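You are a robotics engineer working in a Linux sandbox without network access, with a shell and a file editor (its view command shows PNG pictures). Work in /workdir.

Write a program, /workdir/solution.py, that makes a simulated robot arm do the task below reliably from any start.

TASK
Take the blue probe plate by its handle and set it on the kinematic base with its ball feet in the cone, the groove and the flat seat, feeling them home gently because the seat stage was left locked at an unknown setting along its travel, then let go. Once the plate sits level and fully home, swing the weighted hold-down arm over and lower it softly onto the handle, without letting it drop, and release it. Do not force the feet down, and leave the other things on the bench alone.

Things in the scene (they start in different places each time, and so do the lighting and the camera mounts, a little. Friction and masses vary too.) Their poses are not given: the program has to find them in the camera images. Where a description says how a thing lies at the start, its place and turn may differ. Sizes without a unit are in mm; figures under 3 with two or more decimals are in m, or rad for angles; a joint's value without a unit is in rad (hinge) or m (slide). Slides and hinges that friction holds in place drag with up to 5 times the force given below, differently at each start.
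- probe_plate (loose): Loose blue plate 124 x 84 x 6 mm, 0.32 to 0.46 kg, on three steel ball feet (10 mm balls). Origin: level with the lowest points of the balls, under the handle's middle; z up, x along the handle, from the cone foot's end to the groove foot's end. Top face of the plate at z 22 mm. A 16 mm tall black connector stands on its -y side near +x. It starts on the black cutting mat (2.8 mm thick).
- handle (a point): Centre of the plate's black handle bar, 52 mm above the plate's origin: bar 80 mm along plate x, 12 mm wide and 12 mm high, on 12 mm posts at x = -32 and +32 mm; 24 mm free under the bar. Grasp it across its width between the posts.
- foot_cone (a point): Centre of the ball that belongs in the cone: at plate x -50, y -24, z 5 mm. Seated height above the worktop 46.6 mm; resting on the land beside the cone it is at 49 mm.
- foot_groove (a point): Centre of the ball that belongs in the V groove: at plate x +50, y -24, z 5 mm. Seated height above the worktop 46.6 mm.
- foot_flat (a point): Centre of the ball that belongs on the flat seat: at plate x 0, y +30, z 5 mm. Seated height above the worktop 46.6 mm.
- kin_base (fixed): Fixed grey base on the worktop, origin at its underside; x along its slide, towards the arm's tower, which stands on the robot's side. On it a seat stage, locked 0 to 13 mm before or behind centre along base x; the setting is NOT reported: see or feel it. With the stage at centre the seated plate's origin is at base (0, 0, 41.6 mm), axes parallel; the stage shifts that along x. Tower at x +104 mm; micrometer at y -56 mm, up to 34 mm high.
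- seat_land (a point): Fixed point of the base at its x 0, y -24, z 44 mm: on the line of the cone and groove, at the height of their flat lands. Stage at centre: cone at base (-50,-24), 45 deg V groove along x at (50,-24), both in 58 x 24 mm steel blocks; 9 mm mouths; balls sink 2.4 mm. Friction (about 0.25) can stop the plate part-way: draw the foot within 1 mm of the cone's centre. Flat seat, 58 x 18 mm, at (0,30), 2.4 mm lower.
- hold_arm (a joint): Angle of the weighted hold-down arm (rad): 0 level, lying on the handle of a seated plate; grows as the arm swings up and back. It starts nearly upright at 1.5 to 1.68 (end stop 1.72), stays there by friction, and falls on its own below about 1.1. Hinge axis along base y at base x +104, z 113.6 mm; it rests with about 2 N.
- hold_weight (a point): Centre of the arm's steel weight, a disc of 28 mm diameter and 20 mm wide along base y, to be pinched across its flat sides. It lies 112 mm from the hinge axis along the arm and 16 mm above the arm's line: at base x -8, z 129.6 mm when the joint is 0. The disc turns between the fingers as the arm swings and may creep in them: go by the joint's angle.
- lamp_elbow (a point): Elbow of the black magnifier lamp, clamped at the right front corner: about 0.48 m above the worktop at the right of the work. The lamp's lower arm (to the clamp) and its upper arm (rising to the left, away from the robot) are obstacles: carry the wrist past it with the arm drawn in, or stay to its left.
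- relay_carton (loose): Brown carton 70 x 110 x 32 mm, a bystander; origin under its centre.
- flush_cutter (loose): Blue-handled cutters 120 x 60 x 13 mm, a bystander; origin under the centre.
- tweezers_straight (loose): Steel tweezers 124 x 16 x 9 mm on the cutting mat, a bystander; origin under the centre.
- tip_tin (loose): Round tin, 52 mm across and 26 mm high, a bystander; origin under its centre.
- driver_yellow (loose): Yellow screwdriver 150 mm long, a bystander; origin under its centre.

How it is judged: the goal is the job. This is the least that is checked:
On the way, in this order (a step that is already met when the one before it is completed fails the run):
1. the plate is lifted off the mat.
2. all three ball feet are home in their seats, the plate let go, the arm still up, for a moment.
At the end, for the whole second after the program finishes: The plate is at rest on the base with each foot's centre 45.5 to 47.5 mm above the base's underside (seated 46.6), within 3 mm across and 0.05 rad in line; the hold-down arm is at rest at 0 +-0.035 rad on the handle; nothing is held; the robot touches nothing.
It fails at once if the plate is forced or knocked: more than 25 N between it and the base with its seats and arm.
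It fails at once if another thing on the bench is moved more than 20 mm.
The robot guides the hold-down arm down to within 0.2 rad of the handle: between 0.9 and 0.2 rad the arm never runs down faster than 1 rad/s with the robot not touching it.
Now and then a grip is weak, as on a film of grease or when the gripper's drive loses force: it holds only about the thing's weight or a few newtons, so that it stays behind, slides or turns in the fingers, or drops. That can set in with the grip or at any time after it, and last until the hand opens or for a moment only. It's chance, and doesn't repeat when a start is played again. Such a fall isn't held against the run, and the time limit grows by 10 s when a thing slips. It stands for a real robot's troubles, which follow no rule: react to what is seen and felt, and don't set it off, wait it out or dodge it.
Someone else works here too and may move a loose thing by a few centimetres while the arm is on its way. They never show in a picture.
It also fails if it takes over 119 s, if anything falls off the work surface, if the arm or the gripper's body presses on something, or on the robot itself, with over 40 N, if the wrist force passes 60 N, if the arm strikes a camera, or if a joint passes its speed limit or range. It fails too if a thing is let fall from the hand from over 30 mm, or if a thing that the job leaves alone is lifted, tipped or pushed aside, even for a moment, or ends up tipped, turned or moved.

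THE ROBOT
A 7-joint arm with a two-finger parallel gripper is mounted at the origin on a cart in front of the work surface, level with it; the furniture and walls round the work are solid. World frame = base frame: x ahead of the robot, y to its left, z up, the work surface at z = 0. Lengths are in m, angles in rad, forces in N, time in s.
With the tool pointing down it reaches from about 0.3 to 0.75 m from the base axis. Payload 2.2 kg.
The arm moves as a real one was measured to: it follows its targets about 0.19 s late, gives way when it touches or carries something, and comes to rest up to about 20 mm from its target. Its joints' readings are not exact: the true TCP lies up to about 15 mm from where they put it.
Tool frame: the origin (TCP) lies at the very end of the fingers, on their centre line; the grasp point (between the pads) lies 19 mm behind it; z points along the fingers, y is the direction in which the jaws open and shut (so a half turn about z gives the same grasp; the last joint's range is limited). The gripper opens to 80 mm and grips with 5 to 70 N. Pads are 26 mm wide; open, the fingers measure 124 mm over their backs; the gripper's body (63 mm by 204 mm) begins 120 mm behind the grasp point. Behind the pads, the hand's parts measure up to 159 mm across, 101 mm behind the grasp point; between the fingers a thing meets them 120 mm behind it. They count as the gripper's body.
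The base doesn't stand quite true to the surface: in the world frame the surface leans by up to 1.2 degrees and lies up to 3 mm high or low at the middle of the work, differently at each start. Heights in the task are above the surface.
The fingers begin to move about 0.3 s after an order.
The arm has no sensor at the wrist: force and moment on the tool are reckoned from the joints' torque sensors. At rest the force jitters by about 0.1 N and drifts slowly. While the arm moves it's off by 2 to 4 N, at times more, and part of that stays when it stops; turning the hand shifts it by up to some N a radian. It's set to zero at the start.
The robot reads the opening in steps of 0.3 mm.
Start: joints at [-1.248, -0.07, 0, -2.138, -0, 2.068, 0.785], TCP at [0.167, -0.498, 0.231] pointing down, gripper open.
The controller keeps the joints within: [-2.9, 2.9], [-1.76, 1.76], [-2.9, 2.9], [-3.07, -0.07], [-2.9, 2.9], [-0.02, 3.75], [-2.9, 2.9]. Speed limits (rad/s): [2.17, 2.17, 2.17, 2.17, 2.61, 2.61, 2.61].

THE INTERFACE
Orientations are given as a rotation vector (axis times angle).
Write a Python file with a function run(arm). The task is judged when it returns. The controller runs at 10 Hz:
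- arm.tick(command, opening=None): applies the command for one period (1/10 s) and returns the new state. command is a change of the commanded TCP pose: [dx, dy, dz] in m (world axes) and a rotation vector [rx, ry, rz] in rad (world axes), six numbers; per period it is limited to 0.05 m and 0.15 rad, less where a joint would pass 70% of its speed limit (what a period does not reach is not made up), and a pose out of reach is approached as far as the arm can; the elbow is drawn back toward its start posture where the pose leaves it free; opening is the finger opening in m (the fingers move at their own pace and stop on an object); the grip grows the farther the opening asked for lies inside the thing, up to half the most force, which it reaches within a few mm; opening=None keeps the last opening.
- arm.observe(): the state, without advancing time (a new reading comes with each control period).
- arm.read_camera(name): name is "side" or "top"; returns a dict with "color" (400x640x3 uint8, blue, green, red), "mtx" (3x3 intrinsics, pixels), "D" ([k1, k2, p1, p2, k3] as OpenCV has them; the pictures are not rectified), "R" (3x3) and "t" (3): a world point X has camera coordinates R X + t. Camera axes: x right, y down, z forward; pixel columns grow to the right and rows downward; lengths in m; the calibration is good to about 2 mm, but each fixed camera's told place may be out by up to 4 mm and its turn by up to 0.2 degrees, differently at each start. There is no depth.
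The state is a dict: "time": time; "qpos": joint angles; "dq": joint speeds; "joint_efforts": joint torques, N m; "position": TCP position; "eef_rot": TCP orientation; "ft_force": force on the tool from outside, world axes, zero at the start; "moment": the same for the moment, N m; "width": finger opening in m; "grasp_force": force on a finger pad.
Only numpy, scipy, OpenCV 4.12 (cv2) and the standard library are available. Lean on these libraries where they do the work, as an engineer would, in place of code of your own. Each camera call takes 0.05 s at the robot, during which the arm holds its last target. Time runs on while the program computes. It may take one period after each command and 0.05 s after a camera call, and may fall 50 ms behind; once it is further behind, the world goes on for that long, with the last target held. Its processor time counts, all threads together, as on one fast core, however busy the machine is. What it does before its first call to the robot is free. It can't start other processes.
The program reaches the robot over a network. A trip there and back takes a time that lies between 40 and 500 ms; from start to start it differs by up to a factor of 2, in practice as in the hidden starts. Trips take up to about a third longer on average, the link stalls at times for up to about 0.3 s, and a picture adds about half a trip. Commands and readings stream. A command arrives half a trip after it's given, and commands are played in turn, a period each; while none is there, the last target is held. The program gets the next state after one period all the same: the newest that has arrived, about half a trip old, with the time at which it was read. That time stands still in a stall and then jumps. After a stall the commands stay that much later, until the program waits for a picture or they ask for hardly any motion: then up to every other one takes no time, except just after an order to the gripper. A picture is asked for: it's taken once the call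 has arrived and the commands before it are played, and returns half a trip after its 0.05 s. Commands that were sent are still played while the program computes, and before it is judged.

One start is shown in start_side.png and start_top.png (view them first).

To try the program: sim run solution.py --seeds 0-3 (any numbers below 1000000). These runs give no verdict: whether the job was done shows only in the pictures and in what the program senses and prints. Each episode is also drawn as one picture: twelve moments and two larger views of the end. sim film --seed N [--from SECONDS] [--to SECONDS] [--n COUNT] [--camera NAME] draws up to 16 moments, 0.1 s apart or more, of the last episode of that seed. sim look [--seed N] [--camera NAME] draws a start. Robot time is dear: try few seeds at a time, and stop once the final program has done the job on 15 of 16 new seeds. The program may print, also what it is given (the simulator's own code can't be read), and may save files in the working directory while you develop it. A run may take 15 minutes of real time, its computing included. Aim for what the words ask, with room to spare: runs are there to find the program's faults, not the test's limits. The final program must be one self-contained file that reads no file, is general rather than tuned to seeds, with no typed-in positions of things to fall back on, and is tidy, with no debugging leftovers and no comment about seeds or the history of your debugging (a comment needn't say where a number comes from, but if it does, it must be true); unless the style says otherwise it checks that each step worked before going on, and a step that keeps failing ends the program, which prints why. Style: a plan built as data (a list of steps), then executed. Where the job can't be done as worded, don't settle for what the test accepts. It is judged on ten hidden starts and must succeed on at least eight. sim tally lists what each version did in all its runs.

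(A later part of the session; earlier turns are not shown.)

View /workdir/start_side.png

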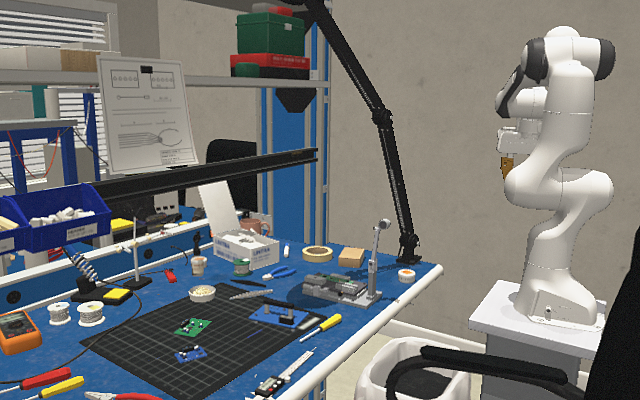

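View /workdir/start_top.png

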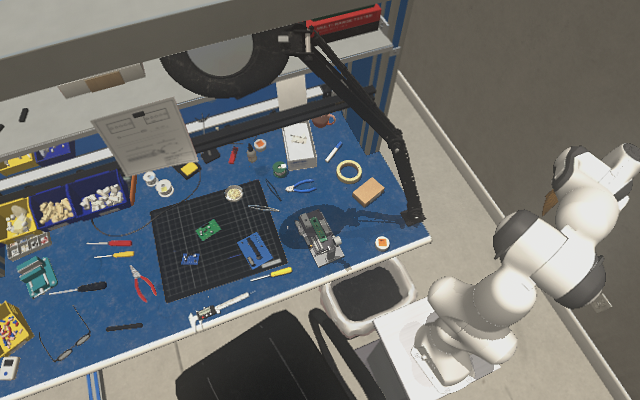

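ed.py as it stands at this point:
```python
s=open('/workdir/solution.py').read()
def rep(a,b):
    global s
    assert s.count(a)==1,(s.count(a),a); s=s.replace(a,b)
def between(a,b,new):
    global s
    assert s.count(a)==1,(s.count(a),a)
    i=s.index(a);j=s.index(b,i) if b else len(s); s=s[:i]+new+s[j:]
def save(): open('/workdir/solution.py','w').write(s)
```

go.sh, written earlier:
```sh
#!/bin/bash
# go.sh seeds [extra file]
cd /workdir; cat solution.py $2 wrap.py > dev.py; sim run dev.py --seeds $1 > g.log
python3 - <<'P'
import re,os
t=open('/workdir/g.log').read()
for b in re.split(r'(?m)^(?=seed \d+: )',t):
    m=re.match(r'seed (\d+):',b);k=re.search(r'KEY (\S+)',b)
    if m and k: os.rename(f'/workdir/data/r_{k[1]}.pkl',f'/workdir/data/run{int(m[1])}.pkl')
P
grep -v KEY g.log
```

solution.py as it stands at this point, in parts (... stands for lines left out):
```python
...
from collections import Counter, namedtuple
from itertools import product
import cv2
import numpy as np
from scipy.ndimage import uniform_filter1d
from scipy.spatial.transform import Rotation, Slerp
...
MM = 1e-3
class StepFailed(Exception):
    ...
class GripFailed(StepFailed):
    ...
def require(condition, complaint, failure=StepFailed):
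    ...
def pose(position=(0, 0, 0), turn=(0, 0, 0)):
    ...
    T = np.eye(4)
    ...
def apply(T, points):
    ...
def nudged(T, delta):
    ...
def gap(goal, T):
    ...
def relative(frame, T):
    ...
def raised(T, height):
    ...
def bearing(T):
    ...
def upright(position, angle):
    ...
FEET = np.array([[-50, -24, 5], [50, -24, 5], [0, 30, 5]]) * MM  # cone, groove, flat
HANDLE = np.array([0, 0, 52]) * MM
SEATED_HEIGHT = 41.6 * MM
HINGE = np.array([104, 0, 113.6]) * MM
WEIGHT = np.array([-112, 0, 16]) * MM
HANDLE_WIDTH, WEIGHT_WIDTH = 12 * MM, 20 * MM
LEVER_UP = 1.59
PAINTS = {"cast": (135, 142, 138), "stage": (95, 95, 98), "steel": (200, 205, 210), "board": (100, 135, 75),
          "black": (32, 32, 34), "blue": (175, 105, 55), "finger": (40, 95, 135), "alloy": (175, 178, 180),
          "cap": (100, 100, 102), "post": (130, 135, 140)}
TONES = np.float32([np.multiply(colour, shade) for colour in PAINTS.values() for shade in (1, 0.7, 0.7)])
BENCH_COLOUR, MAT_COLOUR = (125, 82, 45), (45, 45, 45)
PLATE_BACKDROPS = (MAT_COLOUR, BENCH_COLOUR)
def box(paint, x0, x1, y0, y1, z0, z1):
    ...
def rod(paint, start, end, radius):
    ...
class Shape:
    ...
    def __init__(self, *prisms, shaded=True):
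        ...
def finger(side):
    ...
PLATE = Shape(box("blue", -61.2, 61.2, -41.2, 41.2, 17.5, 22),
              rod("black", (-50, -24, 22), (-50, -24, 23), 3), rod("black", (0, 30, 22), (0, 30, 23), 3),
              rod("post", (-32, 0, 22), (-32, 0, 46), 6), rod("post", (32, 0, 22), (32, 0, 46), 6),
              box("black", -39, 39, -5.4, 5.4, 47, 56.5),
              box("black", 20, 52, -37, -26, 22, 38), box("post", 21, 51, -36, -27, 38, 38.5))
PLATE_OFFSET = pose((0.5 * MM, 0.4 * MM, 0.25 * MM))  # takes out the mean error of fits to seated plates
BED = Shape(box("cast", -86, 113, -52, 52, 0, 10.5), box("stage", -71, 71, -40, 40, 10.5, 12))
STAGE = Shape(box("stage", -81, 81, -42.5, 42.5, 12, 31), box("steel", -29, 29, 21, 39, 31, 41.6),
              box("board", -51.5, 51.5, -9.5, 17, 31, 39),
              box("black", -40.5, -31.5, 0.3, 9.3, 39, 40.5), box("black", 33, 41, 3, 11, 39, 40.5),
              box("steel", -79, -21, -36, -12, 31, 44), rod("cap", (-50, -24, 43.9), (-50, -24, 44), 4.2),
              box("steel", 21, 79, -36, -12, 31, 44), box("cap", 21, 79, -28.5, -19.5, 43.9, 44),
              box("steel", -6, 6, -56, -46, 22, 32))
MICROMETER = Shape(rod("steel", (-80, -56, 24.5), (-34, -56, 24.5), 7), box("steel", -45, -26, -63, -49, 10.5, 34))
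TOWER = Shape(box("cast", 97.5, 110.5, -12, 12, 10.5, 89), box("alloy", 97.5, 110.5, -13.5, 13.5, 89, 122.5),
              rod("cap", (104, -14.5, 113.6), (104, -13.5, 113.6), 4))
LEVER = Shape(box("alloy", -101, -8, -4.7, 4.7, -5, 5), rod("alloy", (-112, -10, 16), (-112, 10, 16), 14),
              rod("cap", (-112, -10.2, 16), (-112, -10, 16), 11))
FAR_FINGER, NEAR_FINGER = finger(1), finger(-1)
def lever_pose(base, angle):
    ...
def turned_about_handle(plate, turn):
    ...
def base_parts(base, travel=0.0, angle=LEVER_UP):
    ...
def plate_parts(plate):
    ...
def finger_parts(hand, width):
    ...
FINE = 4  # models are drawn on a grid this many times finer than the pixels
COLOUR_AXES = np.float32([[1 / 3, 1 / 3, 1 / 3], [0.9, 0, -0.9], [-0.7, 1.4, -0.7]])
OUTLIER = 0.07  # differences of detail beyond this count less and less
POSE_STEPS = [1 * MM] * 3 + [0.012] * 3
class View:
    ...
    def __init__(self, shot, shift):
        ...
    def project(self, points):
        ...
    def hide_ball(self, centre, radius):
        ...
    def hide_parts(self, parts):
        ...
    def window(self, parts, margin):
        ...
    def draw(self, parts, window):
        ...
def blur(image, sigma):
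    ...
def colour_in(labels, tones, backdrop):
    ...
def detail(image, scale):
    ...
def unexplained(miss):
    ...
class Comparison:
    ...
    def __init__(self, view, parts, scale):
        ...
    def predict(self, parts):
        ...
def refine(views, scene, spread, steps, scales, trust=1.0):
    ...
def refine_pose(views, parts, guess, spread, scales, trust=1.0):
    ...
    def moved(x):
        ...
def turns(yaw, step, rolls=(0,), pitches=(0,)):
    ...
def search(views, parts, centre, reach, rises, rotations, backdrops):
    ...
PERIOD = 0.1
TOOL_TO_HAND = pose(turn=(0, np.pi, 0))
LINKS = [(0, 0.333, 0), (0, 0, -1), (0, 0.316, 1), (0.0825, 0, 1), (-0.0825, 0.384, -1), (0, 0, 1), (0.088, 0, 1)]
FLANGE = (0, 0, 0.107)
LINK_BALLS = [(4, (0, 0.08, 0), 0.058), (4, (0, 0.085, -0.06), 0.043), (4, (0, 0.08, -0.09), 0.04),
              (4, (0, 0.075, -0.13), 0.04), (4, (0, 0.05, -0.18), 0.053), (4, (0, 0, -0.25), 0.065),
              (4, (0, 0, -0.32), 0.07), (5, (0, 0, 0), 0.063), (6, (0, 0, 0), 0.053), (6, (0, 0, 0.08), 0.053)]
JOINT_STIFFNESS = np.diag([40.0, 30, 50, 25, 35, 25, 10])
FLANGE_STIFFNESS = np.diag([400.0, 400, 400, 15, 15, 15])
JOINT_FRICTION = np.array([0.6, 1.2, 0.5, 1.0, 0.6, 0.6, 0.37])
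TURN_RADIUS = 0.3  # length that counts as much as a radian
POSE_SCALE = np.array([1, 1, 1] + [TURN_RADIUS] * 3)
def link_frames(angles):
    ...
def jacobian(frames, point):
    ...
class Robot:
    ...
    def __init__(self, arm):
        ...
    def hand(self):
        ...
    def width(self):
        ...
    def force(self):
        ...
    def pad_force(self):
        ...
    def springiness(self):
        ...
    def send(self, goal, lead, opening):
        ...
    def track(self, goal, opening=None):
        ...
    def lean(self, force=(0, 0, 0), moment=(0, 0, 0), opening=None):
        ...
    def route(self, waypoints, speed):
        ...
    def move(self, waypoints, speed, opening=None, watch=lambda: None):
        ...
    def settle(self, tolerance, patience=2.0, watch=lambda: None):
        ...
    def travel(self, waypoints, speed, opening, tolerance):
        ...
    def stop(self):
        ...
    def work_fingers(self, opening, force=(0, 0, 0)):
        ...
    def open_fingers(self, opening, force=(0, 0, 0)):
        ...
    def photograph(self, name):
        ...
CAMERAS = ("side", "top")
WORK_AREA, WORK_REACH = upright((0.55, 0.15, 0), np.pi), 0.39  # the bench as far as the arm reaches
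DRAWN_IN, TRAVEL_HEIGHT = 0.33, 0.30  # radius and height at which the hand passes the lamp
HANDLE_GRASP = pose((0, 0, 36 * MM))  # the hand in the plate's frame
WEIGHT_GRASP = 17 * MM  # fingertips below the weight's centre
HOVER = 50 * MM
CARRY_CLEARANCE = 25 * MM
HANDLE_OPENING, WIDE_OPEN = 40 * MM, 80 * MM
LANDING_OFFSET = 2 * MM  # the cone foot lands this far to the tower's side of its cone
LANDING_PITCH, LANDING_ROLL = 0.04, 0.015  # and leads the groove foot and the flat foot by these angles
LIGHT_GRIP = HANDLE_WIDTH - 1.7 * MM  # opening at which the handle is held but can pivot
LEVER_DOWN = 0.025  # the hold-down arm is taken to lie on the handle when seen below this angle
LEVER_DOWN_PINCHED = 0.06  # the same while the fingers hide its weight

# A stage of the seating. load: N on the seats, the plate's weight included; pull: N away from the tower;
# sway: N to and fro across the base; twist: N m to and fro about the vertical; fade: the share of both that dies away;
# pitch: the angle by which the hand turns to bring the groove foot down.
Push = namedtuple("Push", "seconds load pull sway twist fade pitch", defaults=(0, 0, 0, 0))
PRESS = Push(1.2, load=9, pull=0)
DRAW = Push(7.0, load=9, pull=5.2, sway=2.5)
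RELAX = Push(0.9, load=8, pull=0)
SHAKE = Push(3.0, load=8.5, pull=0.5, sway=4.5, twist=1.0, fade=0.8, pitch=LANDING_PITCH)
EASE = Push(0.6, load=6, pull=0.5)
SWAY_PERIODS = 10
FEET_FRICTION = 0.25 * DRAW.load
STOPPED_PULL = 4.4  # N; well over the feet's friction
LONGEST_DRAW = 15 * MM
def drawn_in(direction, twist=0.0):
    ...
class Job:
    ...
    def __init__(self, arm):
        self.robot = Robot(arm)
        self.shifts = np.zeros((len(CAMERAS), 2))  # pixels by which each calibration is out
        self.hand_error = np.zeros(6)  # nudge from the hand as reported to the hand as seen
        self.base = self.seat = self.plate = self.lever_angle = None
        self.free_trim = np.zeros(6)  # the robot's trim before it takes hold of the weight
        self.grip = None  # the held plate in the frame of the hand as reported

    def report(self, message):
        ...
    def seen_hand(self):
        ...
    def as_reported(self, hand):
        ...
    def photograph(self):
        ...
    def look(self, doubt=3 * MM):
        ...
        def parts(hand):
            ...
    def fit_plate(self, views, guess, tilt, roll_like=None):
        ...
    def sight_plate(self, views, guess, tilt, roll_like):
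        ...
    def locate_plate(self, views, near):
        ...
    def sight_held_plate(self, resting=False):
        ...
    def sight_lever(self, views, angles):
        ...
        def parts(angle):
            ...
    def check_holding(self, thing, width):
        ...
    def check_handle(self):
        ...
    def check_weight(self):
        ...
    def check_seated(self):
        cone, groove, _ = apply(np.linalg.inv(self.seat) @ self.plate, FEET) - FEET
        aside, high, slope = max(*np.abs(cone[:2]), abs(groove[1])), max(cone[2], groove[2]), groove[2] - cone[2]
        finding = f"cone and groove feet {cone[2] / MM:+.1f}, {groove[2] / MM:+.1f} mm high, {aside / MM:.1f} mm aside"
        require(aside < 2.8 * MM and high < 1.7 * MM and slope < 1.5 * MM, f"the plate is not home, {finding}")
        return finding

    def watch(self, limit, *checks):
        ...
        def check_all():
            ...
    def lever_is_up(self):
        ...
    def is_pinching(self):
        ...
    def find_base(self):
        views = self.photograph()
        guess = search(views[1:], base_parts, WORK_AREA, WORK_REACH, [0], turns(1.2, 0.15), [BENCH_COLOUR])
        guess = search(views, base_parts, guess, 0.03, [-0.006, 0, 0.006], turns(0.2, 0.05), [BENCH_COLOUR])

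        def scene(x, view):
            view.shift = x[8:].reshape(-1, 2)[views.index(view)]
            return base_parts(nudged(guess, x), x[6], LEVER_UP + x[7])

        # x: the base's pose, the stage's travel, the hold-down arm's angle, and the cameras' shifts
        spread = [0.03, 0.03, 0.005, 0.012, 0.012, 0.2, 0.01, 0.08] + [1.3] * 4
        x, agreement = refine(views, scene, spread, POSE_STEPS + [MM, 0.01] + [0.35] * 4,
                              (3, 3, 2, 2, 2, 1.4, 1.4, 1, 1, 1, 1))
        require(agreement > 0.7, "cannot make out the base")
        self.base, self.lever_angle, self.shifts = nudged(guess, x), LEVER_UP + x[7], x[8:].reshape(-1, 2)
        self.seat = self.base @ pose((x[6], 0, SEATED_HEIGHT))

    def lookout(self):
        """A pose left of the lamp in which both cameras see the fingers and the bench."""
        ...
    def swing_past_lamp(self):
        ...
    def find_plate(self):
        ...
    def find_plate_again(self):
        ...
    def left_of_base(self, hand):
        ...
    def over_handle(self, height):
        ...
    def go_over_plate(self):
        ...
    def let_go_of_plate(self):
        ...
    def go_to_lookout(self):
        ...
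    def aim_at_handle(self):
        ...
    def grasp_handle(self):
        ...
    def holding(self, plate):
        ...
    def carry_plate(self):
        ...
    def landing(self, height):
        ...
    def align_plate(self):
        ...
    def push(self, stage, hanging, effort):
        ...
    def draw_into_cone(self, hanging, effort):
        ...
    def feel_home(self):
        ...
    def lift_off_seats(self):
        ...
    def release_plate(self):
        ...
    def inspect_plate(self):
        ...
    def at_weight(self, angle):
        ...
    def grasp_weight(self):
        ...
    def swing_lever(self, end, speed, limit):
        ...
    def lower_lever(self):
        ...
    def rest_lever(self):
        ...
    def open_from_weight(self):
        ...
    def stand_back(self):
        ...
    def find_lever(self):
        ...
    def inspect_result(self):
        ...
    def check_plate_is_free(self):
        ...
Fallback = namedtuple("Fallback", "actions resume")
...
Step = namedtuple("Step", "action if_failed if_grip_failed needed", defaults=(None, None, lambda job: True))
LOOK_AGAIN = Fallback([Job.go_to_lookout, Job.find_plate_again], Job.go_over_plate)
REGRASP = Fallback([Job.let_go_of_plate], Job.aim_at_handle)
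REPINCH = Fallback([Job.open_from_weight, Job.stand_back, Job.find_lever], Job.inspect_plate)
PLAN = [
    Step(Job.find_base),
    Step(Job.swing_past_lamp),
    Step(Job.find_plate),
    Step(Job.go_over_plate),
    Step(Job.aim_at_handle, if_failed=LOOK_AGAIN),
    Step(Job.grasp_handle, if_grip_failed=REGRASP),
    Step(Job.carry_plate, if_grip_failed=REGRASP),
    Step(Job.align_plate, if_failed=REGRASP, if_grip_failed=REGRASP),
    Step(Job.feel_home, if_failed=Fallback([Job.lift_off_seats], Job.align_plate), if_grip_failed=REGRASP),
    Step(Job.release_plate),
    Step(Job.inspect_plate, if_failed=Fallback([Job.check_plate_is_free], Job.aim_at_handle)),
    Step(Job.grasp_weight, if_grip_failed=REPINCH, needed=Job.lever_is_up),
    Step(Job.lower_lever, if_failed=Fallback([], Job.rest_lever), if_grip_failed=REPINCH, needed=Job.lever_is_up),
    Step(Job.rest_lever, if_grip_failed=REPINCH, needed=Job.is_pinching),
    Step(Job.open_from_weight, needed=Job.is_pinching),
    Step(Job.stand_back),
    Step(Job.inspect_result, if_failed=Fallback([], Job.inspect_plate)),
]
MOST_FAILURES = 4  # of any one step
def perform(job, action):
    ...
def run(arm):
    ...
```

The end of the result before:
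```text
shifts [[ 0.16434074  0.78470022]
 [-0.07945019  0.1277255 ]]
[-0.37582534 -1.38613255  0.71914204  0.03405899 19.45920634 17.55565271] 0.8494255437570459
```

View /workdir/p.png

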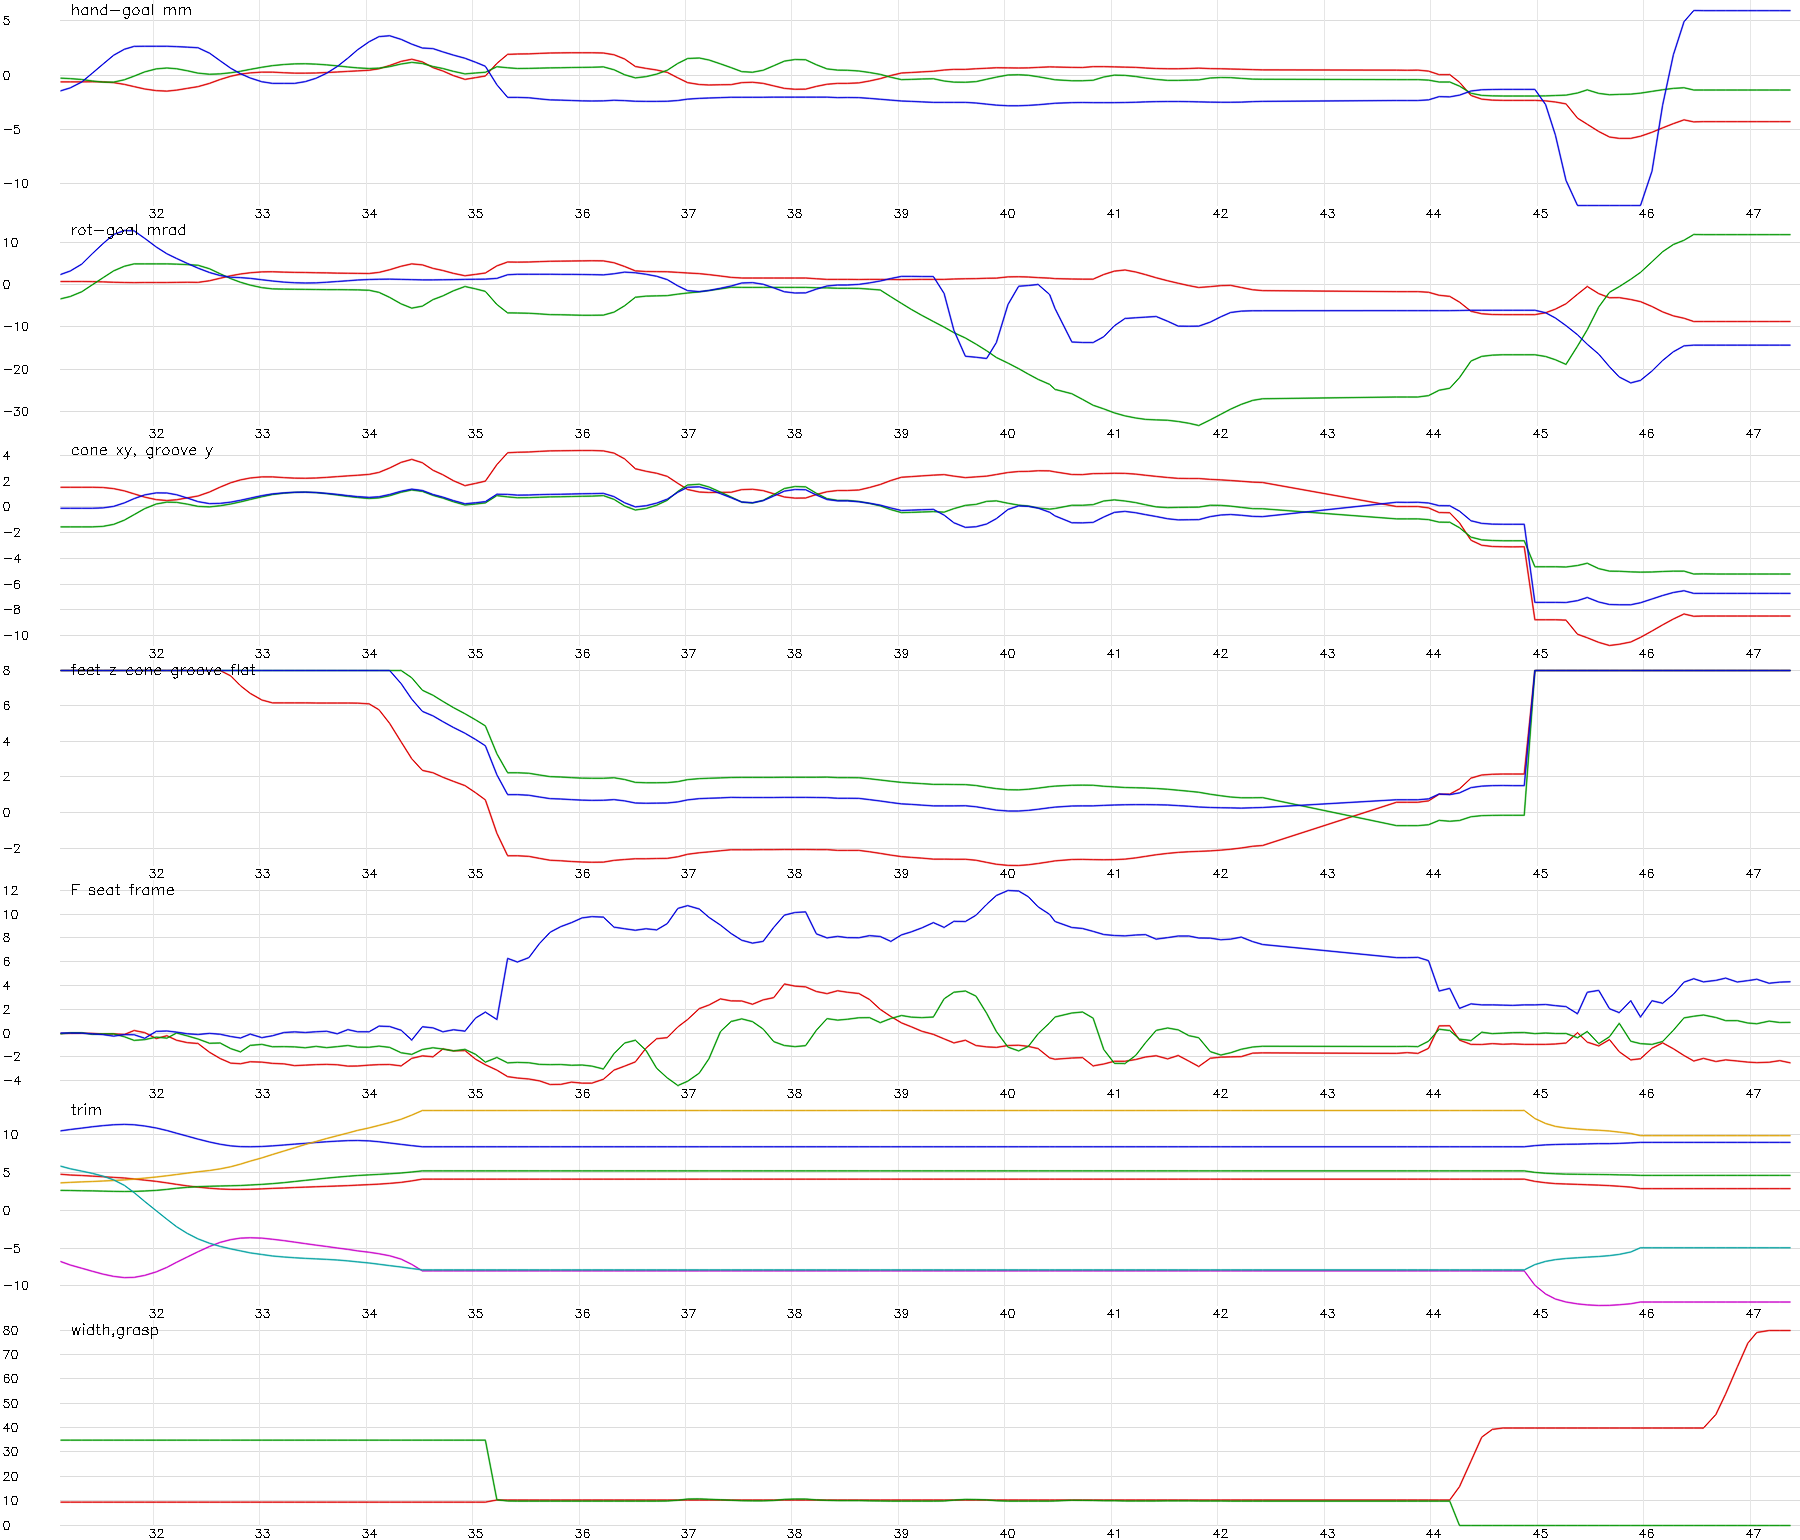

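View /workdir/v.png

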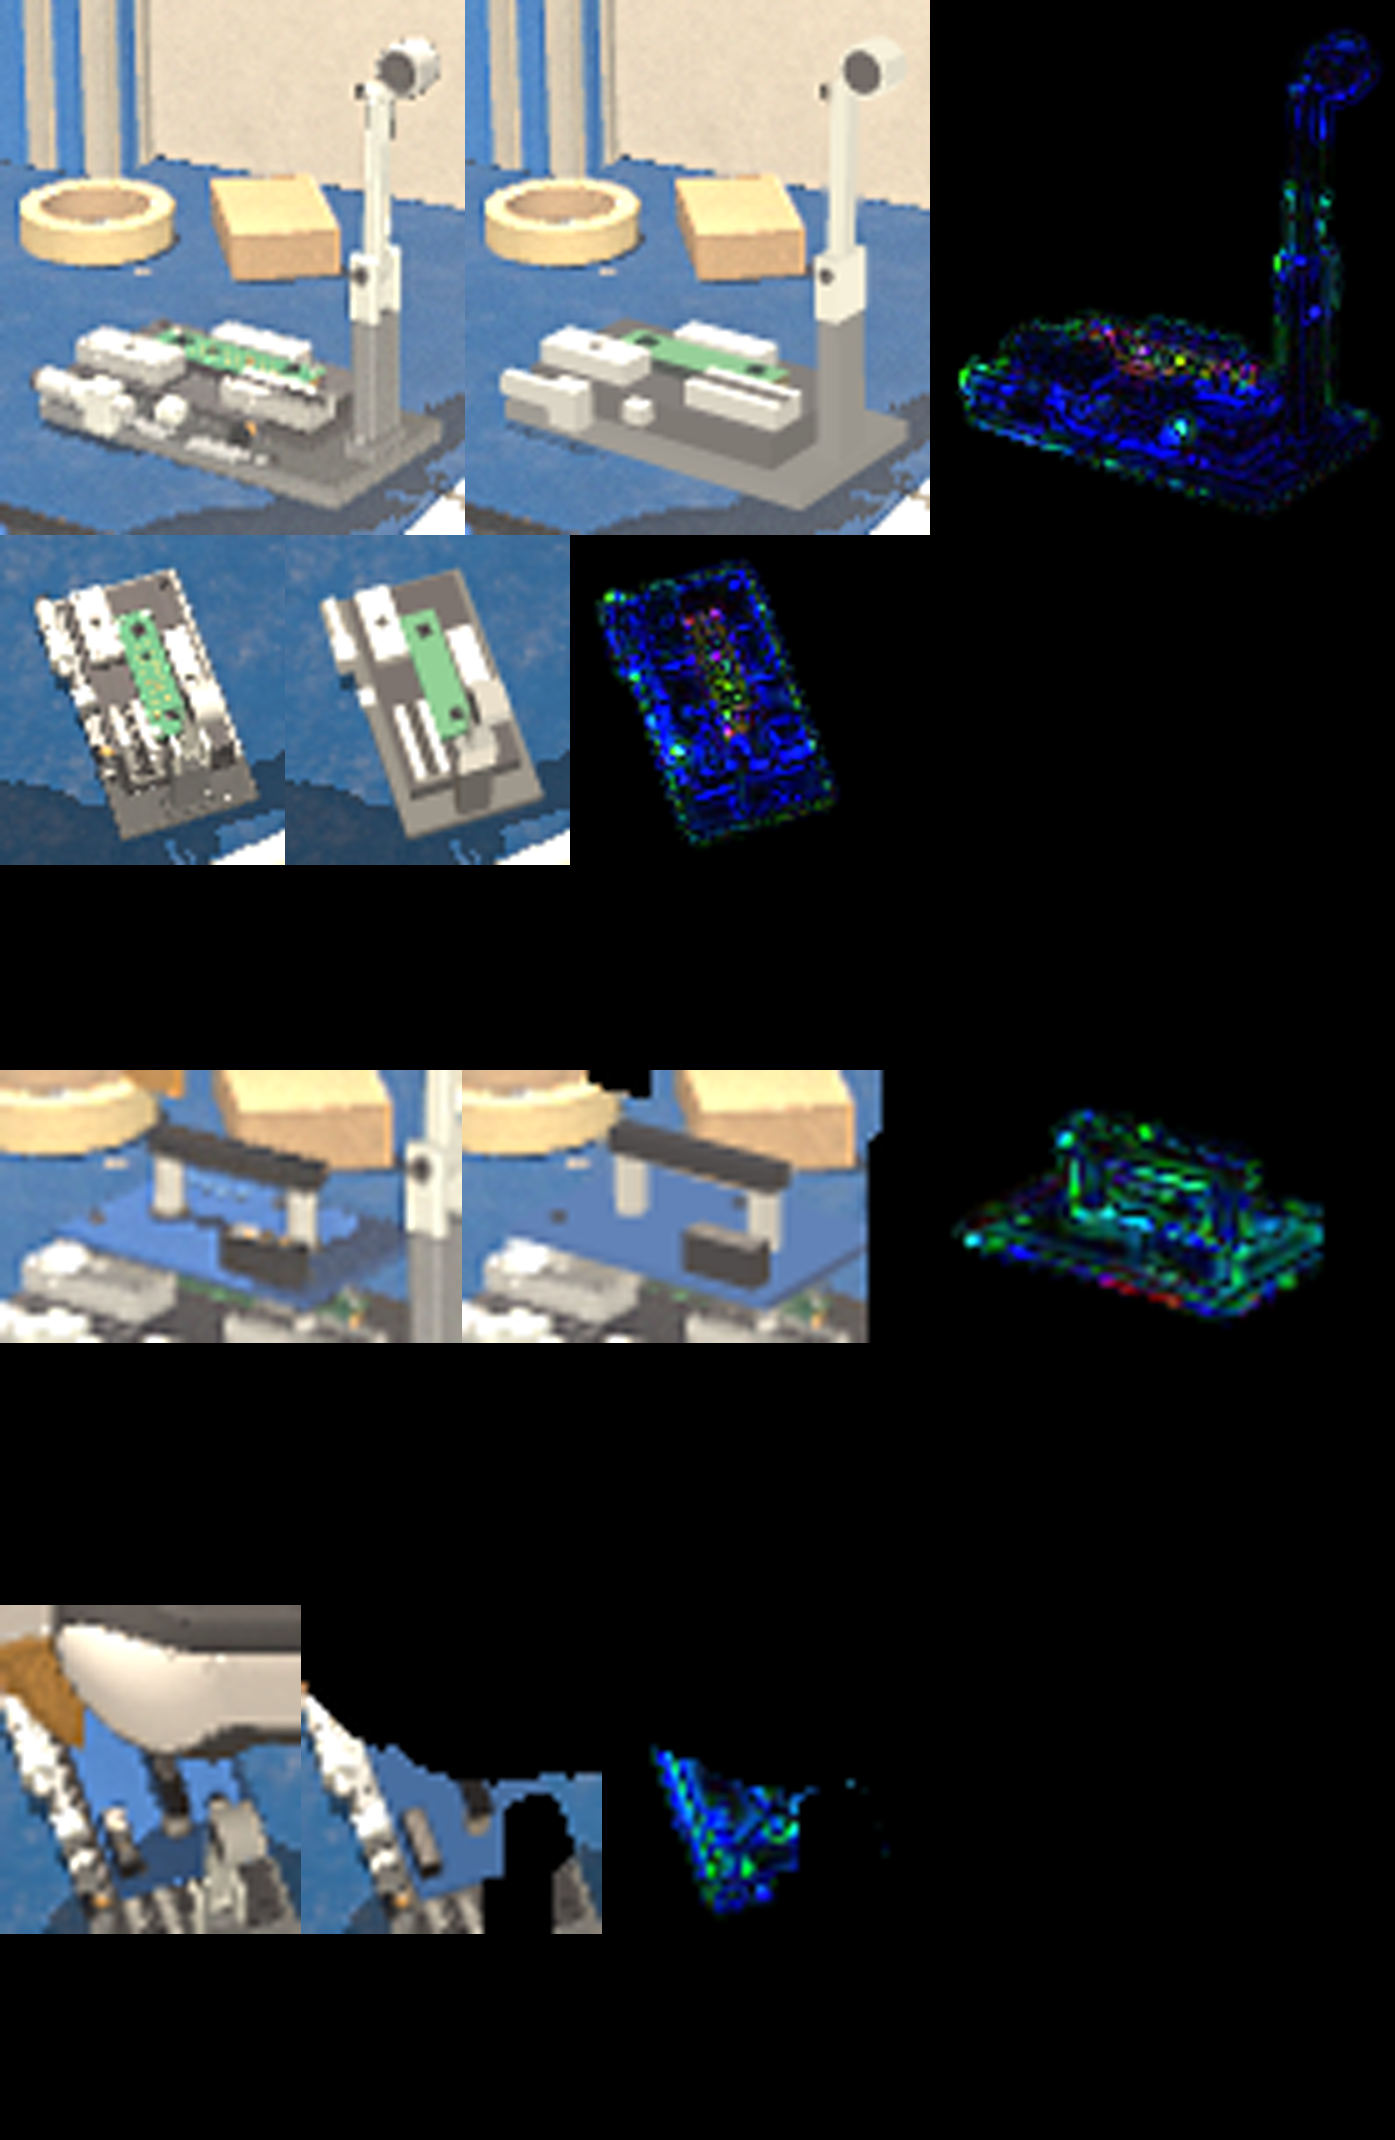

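```bash
cd /workdir && cat > e6.py <<'E'
from ed import rep,save
rep('''        self.base = self.seat = self.plate = self.lever_angle = None
''','''        self.base = self.seat = self.plate = self.lever_angle = None
        self.sightline = None  # direction of the side camera from the seat, in the seat's y-z plane
''')
rep('''        self.seat = self.base @ pose((x[6], 0, SEATED_HEIGHT))
''','''        self.seat = self.base @ pose((x[6], 0, SEATED_HEIGHT))
        camera = apply(np.linalg.inv(self.seat), views[0].eye) * (0, 1, 1)
        self.sightline = camera / np.linalg.norm(camera)
''')
rep('''        cone, groove, _ = apply(np.linalg.inv(self.seat) @ self.plate, FEET) - FEET
''','''        cone, groove, _ = apply(np.linalg.inv(self.seat) @ self.plate, FEET) - FEET
        # The robot hides the cone foot's end from the top camera, which leaves its depth in the side view in doubt.
        cone -= self.sightline * np.clip(cone @ self.sightline, -DEPTH_DOUBT, DEPTH_DOUBT)
''')
rep('''LEVER_DOWN = 0.025''','''DEPTH_DOUBT = 1.5 * MM
LEVER_DOWN = 0.025''')
save()
E
python3 e6.py; awk 'length>120{print FILENAME": "FNR}' solution.py
cat > xi.py <<'E'

def clear_look(job):
    print('sightline',job.sightline); job.go_to_lookout()
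    for _ in range(2):
        job.sight_plate(job.photograph(), job.seat, 0.03, roll_like=job.seat)
        print('CLEAR feet', np.round((apply(np.linalg.inv(job.seat) @ job.plate, FEET) - FEET)*1e3,1).tolist())
PLAN.insert(PLAN.index(next(s for s in PLAN if s.action is Job.grasp_weight)), Step(lambda job: (job.stand_back(), job.robot.move([raised(job.robot.goal,.09)@pose((-.02,-.1,0))],.15), clear_look(job), sys.exit())))
import sys
E
sed -i 's/, sys.exit())))/)[0]))\nPLAN[:]=PLAN[:12]/' xi.py; cat xi.py; ./go.sh 1009 xi.py | grep -vE " -- "
```

```text

def clear_look(job):
    print('sightline',job.sightline); job.go_to_lookout()
    for _ in range(2):
        job.sight_plate(job.photograph(), job.seat, 0.03, roll_like=job.seat)
        print('CLEAR feet', np.round((apply(np.linalg.inv(job.seat) @ job.plate, FEET) - FEET)*1e3,1).tolist())
PLAN.insert(PLAN.index(next(s for s in PLAN if s.action is Job.grasp_weight)), Step(lambda job: (job.stand_back(), job.robot.move([raised(job.robot.goal,.09)@pose((-.02,-.1,0))],.15), clear_look(job))[0]))
PLAN[:]=PLAN[:12]
import sys
seed 1009: ran (57.99 s, 3.2 s of it while the program computed)
  peaks (forces smoothed over 0.04 s; joint_speed as a share of its limit): {'wrist_N': 9.42, 'joint_speed': 0.5}; upsets: ['probe_plate was moved 32 mm at 9.7 s']
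  printed:
    7.6 plate [  12.7 -248.8  -38.9   11.7   -1.3 -477.4] 0.84
    13.2 plate [  33.9 -226.2  -38.7    7.8    4.9 -469.7] 0.87
    17.1 plate [  34.3 -226.5  -38.5    8.9    2.4 -470.7] 0.86
    27.1 plate [  1.9  -3.9  26.1 -12.6  42.3   1.1] 0.87
    31.2 plate [  0.2  -2.6  12.1  15.4 -33.2  20.3] 0.81
    43.5 plate [-0.4 -0.9  0.3 -0.1 15.5 12.3] 0.86
    43.5  43.4 s  feel_home: cone and groove feet +0.4, -0.5 mm high, 0.2 mm aside
    48.4 lever 1.609
    48.5 plate [-0.3 -1.4  0.8  0.1 20.8 19.4] 0.85
    48.5  48.3 s  inspect_plate: cone and groove feet +1.1, -0.3 mm high, 1.1 mm aside; hold-down arm at 1.609 rad
    51.5 sightline [ 0.         -0.88455871  0.46642888]
    55.5 plate [ 0.4 -1.3  0.6  0.   7.8  1.4] 0.83
    55.5 CLEAR feet [[0.5, -1.3, 0.9], [0.5, -1.2, 0.2], [0.4, -1.3, 0.6]]
    56.5 plate [ 0.1 -1.2  0.5  0.  10.8  7.4] 0.83
    56.5 CLEAR feet [[0.3, -1.5, 1.0], [0.3, -0.8, -0.1], [-0.1, -1.2, 0.5]]
    56.5  56.4 s  Done: the plate is seated and the hold-down arm rests on its handle.
seed 1009 drawn, picture: /workdir/pics/film_101_1009.png
1 run
```

```bash
cd /workdir && python3 - <<'E'
from ed import rep,save
rep('aside < 2.8 * MM and high < 1.7 * MM and slope < 1.5 * MM','aside < 2.8 * MM and max(high, slope) < 1.7 * MM')
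save()
E
md5sum solution.py; sim run solution.py --seeds 2000-2003 | grep -v drawn | tee f4.log
```

```text
f8660cc251f15f5d8ccda3f2cc5362f9  solution.py
seed 2000: ran (69.47 s, 3.16 s of it while the program computed)
  peaks (forces smoothed over 0.04 s; joint_speed as a share of its limit): {'wrist_N': 9.46, 'joint_speed': 0.51}; upsets: ['probe_plate was moved 18 mm at 9.2 s']
  printed:
     38.6 s  feel_home: cone and groove feet -0.3, +0.1 mm high, 0.1 mm aside
     43.4 s  inspect_plate: cone and groove feet -0.1, -0.1 mm high, 0.3 mm aside; hold-down arm at 1.554 rad
     67.8 s  inspect_result: cone and groove feet +0.1, -0.3 mm high, 0.4 mm aside; hold-down arm at -0.015 rad
     67.8 s  Done: the plate is seated and the hold-down arm rests on its handle.
seed 2001: ran (67.83 s, 3.05 s of it while the program computed)
  peaks (forces smoothed over 0.04 s; joint_speed as a share of its limit): {'wrist_N': 11.33, 'joint_speed': 0.5}
  printed:
     38.8 s  feel_home: cone and groove feet -0.5, -0.2 mm high, 0.2 mm aside
     43.3 s  inspect_plate: cone and groove feet -0.3, +0.3 mm high, 0.5 mm aside; hold-down arm at 1.556 rad
     66.2 s  inspect_result: cone and groove feet -0.1, +0.1 mm high, 0.3 mm aside; hold-down arm at -0.017 rad
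     66.2 s  Done: the plate is seated and the hold-down arm rests on its handle.
seed 2002: ran (66.13 s, 2.98 s of it while the program computed)
  peaks (forces smoothed over 0.04 s; joint_speed as a share of its limit): {'wrist_N': 7.94, 'joint_speed': 0.5}
  printed:
     38.1 s  feel_home: cone and groove feet -1.8, -0.4 mm high, 1.1 mm aside
     42.6 s  inspect_plate: cone and groove feet -0.1, -0.8 mm high, 0.5 mm aside; hold-down arm at 1.578 rad
     64.6 s  inspect_result: cone and groove feet -0.1, -0.7 mm high, 0.7 mm aside; hold-down arm at -0.018 rad
     64.6 s  Done: the plate is seated and the hold-down arm rests on its handle.
seed 2003: ran (65.11 s, 3.14 s of it while the program computed)
  peaks (forces smoothed over 0.04 s; joint_speed as a share of its limit): {'wrist_N': 9.55, 'joint_speed': 0.51}
  printed:
     35.6 s  feel_home: cone and groove feet -0.5, +0.1 mm high, 0.8 mm aside
     40.2 s  inspect_plate: cone and groove feet -0.5, +0.2 mm high, 0.8 mm aside; hold-down arm at 1.525 rad
     63.5 s  inspect_result: cone and groove feet -0.5, +0.2 mm high, 1.0 mm aside; hold-down arm at -0.011 rad
     63.5 s  Done: the plate is seated and the hold-down arm rests on its handle.
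4 run
```

```bash
cd /workdir && sim run solution.py --seeds 2004-2007 | grep -v drawn | tee f5.log
```

```text
seed 2004: ran (62.28 s, 3.38 s of it while the program computed)
  peaks (forces smoothed over 0.04 s; joint_speed as a share of its limit): {'wrist_N': 8.28, 'joint_speed': 0.51}; upsets: ['probe_plate was moved 35 mm at 8.3 s']
  printed:
     35.7 s  feel_home: cone and groove feet -0.8, -0.3 mm high, 0.3 mm aside
     39.9 s  inspect_plate: cone and groove feet -0.9, -0.1 mm high, 0.4 mm aside; hold-down arm at 1.506 rad
     60.7 s  inspect_result: cone and groove feet -0.8, -0.2 mm high, 0.4 mm aside; hold-down arm at -0.013 rad
     60.7 s  Done: the plate is seated and the hold-down arm rests on its handle.
seed 2005: ran (71.38 s, 3.51 s of it while the program computed)
  peaks (forces smoothed over 0.04 s; joint_speed as a share of its limit): {'wrist_N': 8.9, 'joint_speed': 0.51}; upsets: ['probe_plate was moved 27 mm at 9.9 s']
  printed:
     41.4 s  feel_home: cone and groove feet -0.3, +0.5 mm high, 0.2 mm aside
     46.0 s  inspect_plate: cone and groove feet +0.6, +0.3 mm high, 1.1 mm aside; hold-down arm at 1.611 rad
     69.8 s  inspect_result: cone and groove feet -0.2, +0.4 mm high, 0.5 mm aside; hold-down arm at -0.017 rad
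     69.8 s  Done: the plate is seated and the hold-down arm rests on its handle.
seed 2006: ran (67.17 s, 3.08 s of it while the program computed)
  peaks (forces smoothed over 0.04 s; joint_speed as a share of its limit): {'wrist_N': 9.49, 'joint_speed': 0.5}; upsets: ['probe_plate was moved 24 mm at 8.8 s']
  printed:
     37.2 s  feel_home: cone and groove feet -0.3, +0.1 mm high, 0.1 mm aside
     41.7 s  inspect_plate: cone and groove feet -0.3, -0.0 mm high, 0.2 mm aside; hold-down arm at 1.673 rad
     65.6 s  inspect_result: cone and groove feet -0.1, +0.1 mm high, 0.2 mm aside; hold-down arm at -0.011 rad
     65.6 s  Done: the plate is seated and the hold-down arm rests on its handle.
seed 2007: ran (71.12 s, 3.33 s of it while the program computed)
  peaks (forces smoothed over 0.04 s; joint_speed as a share of its limit): {'wrist_N': 9.39, 'joint_speed': 0.5}; upsets: ['probe_plate was moved 34 mm at 8.9 s']
  printed:
     40.7 s  feel_home: cone and groove feet -0.0, -0.2 mm high, 0.4 mm aside
     45.3 s  inspect_plate: cone and groove feet -0.6, -0.0 mm high, 0.3 mm aside; hold-down arm at 1.616 rad
     69.5 s  inspect_result: cone and groove feet -0.3, -0.5 mm high, 0.8 mm aside; hold-down arm at -0.016 rad
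     69.5 s  Done: the plate is seated and the hold-down arm rests on its handle.
4 run
```

```bash
cd /workdir && sim run solution.py --seeds 2008-2011 | grep -v drawn | tee f6.log
```

```text
seed 2008: ran (66.67 s, 3.02 s of it while the program computed)
  peaks (forces smoothed over 0.04 s; joint_speed as a share of its limit): {'wrist_N': 10.38, 'joint_speed': 0.5}
  printed:
     38.4 s  feel_home: cone and groove feet -1.2, -0.1 mm high, 0.7 mm aside
     42.7 s  inspect_plate: cone and groove feet -0.7, +0.0 mm high, 0.5 mm aside; hold-down arm at 1.649 rad
     65.1 s  inspect_result: cone and groove feet -0.5, -0.1 mm high, 0.4 mm aside; hold-down arm at -0.020 rad
     65.1 s  Done: the plate is seated and the hold-down arm rests on its handle.
seed 2009: ran (71.0 s, 3.42 s of it while the program computed)
  peaks (forces smoothed over 0.04 s; joint_speed as a share of its limit): {'wrist_N': 8.37, 'joint_speed': 0.5}; upsets: ['probe_plate was moved 31 mm at 9.7 s']
  printed:
     41.4 s  feel_home: cone and groove feet -0.4, -0.2 mm high, 0.8 mm aside
     45.9 s  inspect_plate: cone and groove feet -0.0, -0.0 mm high, 0.8 mm aside; hold-down arm at 1.534 rad
     69.4 s  inspect_result: cone and groove feet -0.3, -0.1 mm high, 0.7 mm aside; hold-down arm at -0.015 rad
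     69.4 s  Done: the plate is seated and the hold-down arm rests on its handle.
seed 2010: ran (70.15 s, 3.36 s of it while the program computed)
  peaks (forces smoothed over 0.04 s; joint_speed as a share of its limit): {'wrist_N': 10.07, 'joint_speed': 0.5}
  printed:
     15.2 s  carry_plate failed: the handle is not between the fingers
     42.6 s  feel_home: cone and groove feet -0.2, +0.3 mm high, 0.6 mm aside
     46.8 s  inspect_plate: cone and groove feet +0.2, +0.0 mm high, 0.5 mm aside; hold-down arm at 1.592 rad
     68.6 s  inspect_result: cone and groove feet +0.2, +0.3 mm high, 0.4 mm aside; hold-down arm at -0.017 rad
     68.6 s  Done: the plate is seated and the hold-down arm rests on its handle.
seed 2011: ran (65.51 s, 3.32 s of it while the program computed)
  peaks (forces smoothed over 0.04 s; joint_speed as a share of its limit): {'wrist_N': 7.82, 'joint_speed': 0.5}; upsets: ['probe_plate was moved 30 mm at 8.6 s']
  printed:
     37.3 s  feel_home: cone and groove feet -0.9, -0.6 mm high, 0.4 mm aside
     41.6 s  inspect_plate: cone and groove feet -0.5, -0.4 mm high, 0.2 mm aside; hold-down arm at 1.569 rad
     64.0 s  inspect_result: cone and groove feet -0.2, -0.4 mm high, 0.1 mm aside; hold-down arm at -0.007 rad
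     64.0 s  Done: the plate is seated and the hold-down arm rests on its handle.
4 run
```

```bash
cd /workdir && sim film --seed 2010 --from 12.5 --to 17 --n 12 --camera side
```

```bash
cd /workdir && sim run solution.py --seeds 2012-2015 | tee f7.log
```

```text
picture: /workdir/pics/part_1_2010.png
```

```text
seed 2012: ran (67.53 s, 3.03 s of it while the program computed)
  peaks (forces smoothed over 0.04 s; joint_speed as a share of its limit): {'wrist_N': 8.69, 'joint_speed': 0.5}
  printed:
     38.2 s  feel_home: cone and groove feet -0.4, -0.4 mm high, 0.8 mm aside
     42.6 s  inspect_plate: cone and groove feet -0.4, -0.3 mm high, 0.7 mm aside; hold-down arm at 1.637 rad
     65.9 s  inspect_result: cone and groove feet -0.2, -0.6 mm high, 1.0 mm aside; hold-down arm at -0.009 rad
     65.9 s  Done: the plate is seated and the hold-down arm rests on its handle.
seed 2013: ran (71.28 s, 3.03 s of it while the program computed)
  peaks (forces smoothed over 0.04 s; joint_speed as a share of its limit): {'wrist_N': 10.99, 'joint_speed': 0.51}; upsets: ['probe_plate was moved 24 mm at 9.2 s']
  printed:
     40.4 s  feel_home: cone and groove feet -0.3, -0.3 mm high, 0.6 mm aside
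     45.2 s  inspect_plate: cone and groove feet -0.6, -0.5 mm high, 0.4 mm aside; hold-down arm at 1.603 rad
     69.7 s  inspect_result: cone and groove feet -0.4, -0.6 mm high, 0.4 mm aside; hold-down arm at -0.010 rad
     69.7 s  Done: the plate is seated and the hold-down arm rests on its handle.
seed 2014: ran (72.29 s, 3.48 s of it while the program computed)
  peaks (forces smoothed over 0.04 s; joint_speed as a share of its limit): {'wrist_N': 9.74, 'joint_speed': 0.51}; upsets: ['probe_plate was moved 28 mm at 9.6 s']
  printed:
     41.5 s  feel_home: cone and groove feet +0.1, -0.7 mm high, 1.5 mm aside
     46.2 s  inspect_plate: cone and groove feet -0.2, +0.2 mm high, 0.2 mm aside; hold-down arm at 1.678 rad
     70.7 s  inspect_result: cone and groove feet -0.0, -0.2 mm high, 0.5 mm aside; hold-down arm at -0.009 rad
     70.7 s  Done: the plate is seated and the hold-down arm rests on its handle.
seed 2015: ran (70.0 s, 3.42 s of it while the program computed)
  peaks (forces smoothed over 0.04 s; joint_speed as a share of its limit): {'wrist_N': 12.46, 'joint_speed': 0.5}; upsets: ['probe_plate was moved 31 mm at 10.1 s']
  printed:
     40.5 s  feel_home: cone and groove feet -0.7, -0.0 mm high, 0.3 mm aside
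     45.0 s  inspect_plate: cone and groove feet -0.5, -0.4 mm high, 0.3 mm aside; hold-down arm at 1.525 rad
     68.4 s  inspect_result: cone and groove feet -0.6, -0.3 mm high, 0.3 mm aside; hold-down arm at -0.015 rad
     68.4 s  Done: the plate is seated and the hold-down arm rests on its handle.
seed 2012 drawn, picture: /workdir/pics/film_117_2012.png
seed 2013 drawn, picture: /workdir/pics/film_117_2013.png
seed 2014 drawn, picture: /workdir/pics/film_117_2014.png
seed 2015 drawn, picture: /workdir/pics/film_117_2015.png
4 run
```

View /workdir/pics/part_1_2010.png

View /workdir/pics/film_117_2015.png

```bash
cd /workdir && md5sum solution.py; sim tally; grep -nE "seed|debug|open\(|pickle|TODO" solution.py; awk 'length>120' solution.py | wc -l
```

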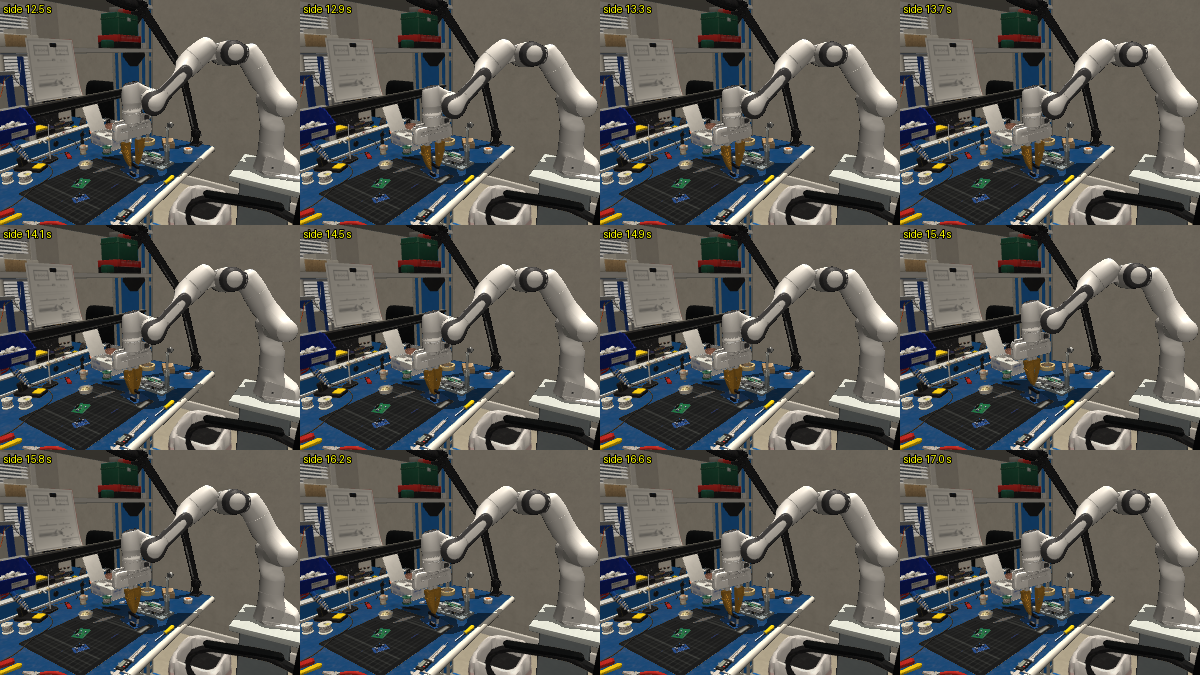

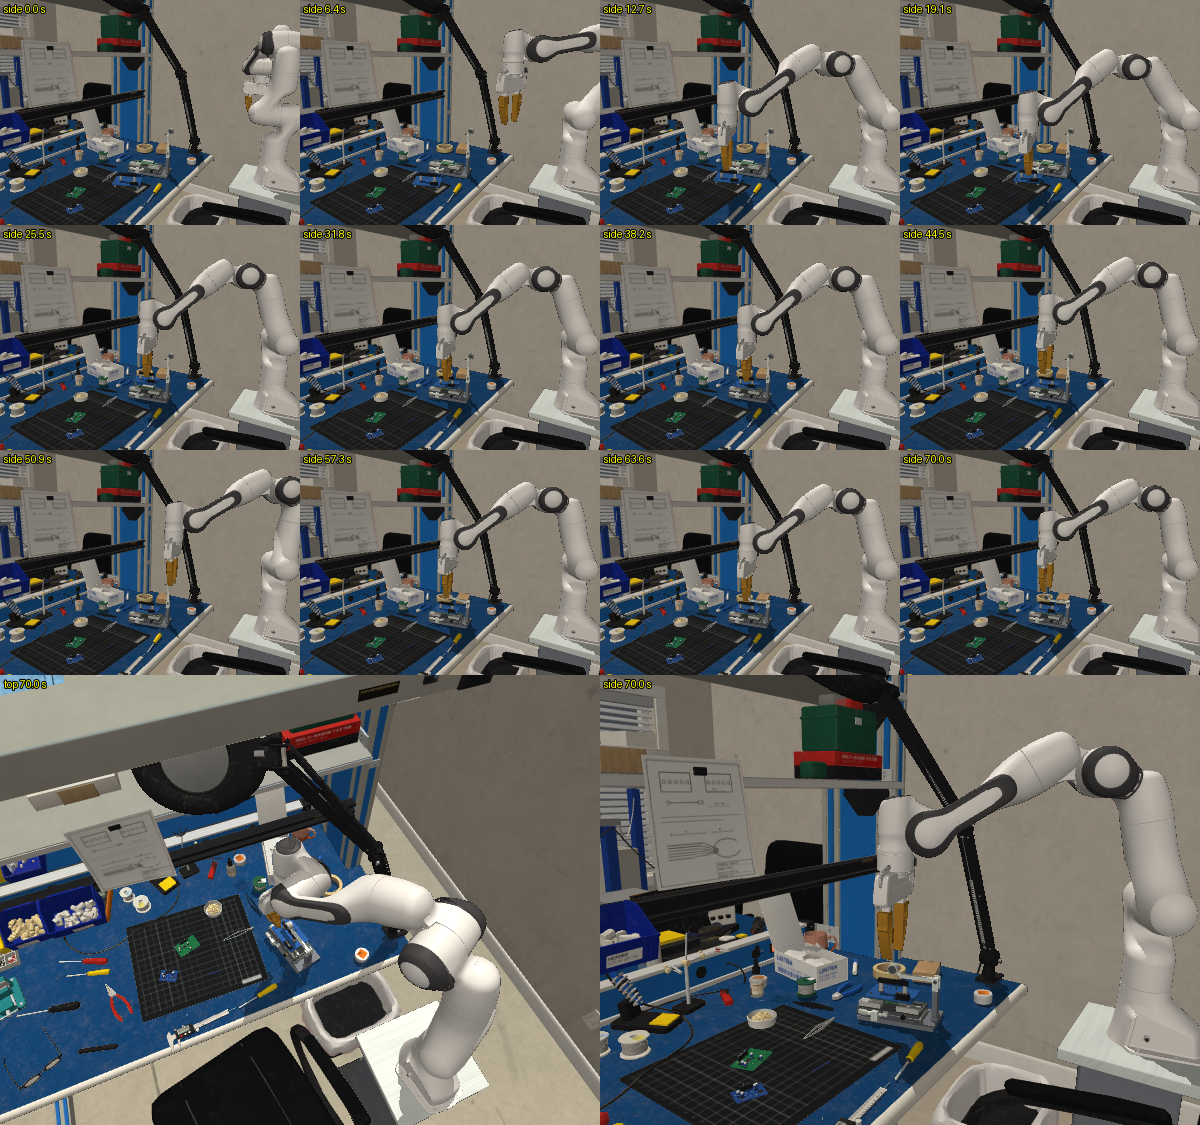

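```text
f8660cc251f15f5d8ccda3f2cc5362f9  solution.py
versions 1-10: 75 runs
version 11, dev.py: 1 runs, on seeds 5; peak wrist force 8 N, highest fall 33 mm, largest shift of a thing to be left alone 0 mm
version 12, dev.py: 1 runs, on seeds 1; peak wrist force 10 N, highest fall 0 mm, largest shift of a thing to be left alone 0 mm
version 13, dev.py: 2 runs, on seeds 123,129; peak wrist force 10 N, highest fall 0 mm, largest shift of a thing to be left alone 0 mm
version 14, dev.py: 1 runs, on seeds 14; peak wrist force 11 N, highest fall 0 mm, largest shift of a thing to be left alone 0 mm
version 15, dev.py: 1 runs, on seeds 111; peak wrist force 10 N, highest fall 8 mm, largest shift of a thing to be left alone 0 mm
version 16, dev.py: 2 runs, on seeds 14,111; peak wrist force 13 N, highest fall 0 mm, largest shift of a thing to be left alone 0 mm
version 17, dev.py: 2 runs, on seeds 8,111; peak wrist force 11 N, highest fall 0 mm, largest shift of a thing to be left alone 0 mm
version 18, dev.py: 2 runs, on seeds 14,111; peak wrist force 12 N, highest fall 0 mm, largest shift of a thing to be left alone 0 mm
version 19, solution.py: 12 runs, on seeds 1000-1011; peak wrist force 12 N, highest fall 0 mm, largest shift of a thing to be left alone 0 mm
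version 20, dev.py: 1 runs, on seeds 1009; peak wrist force 10 N, highest fall 0 mm, largest shift of a thing to be left alone 0 mm
version 21, dev.py: 1 runs, on seeds 1009; peak wrist force 9 N, highest fall 0 mm, largest shift of a thing to be left alone 0 mm
version 22, solution.py as it stands: 16 runs, on seeds 2000-2015; peak wrist force 12 N, highest fall 0 mm, largest shift of a thing to be left alone 0 mm
0
```

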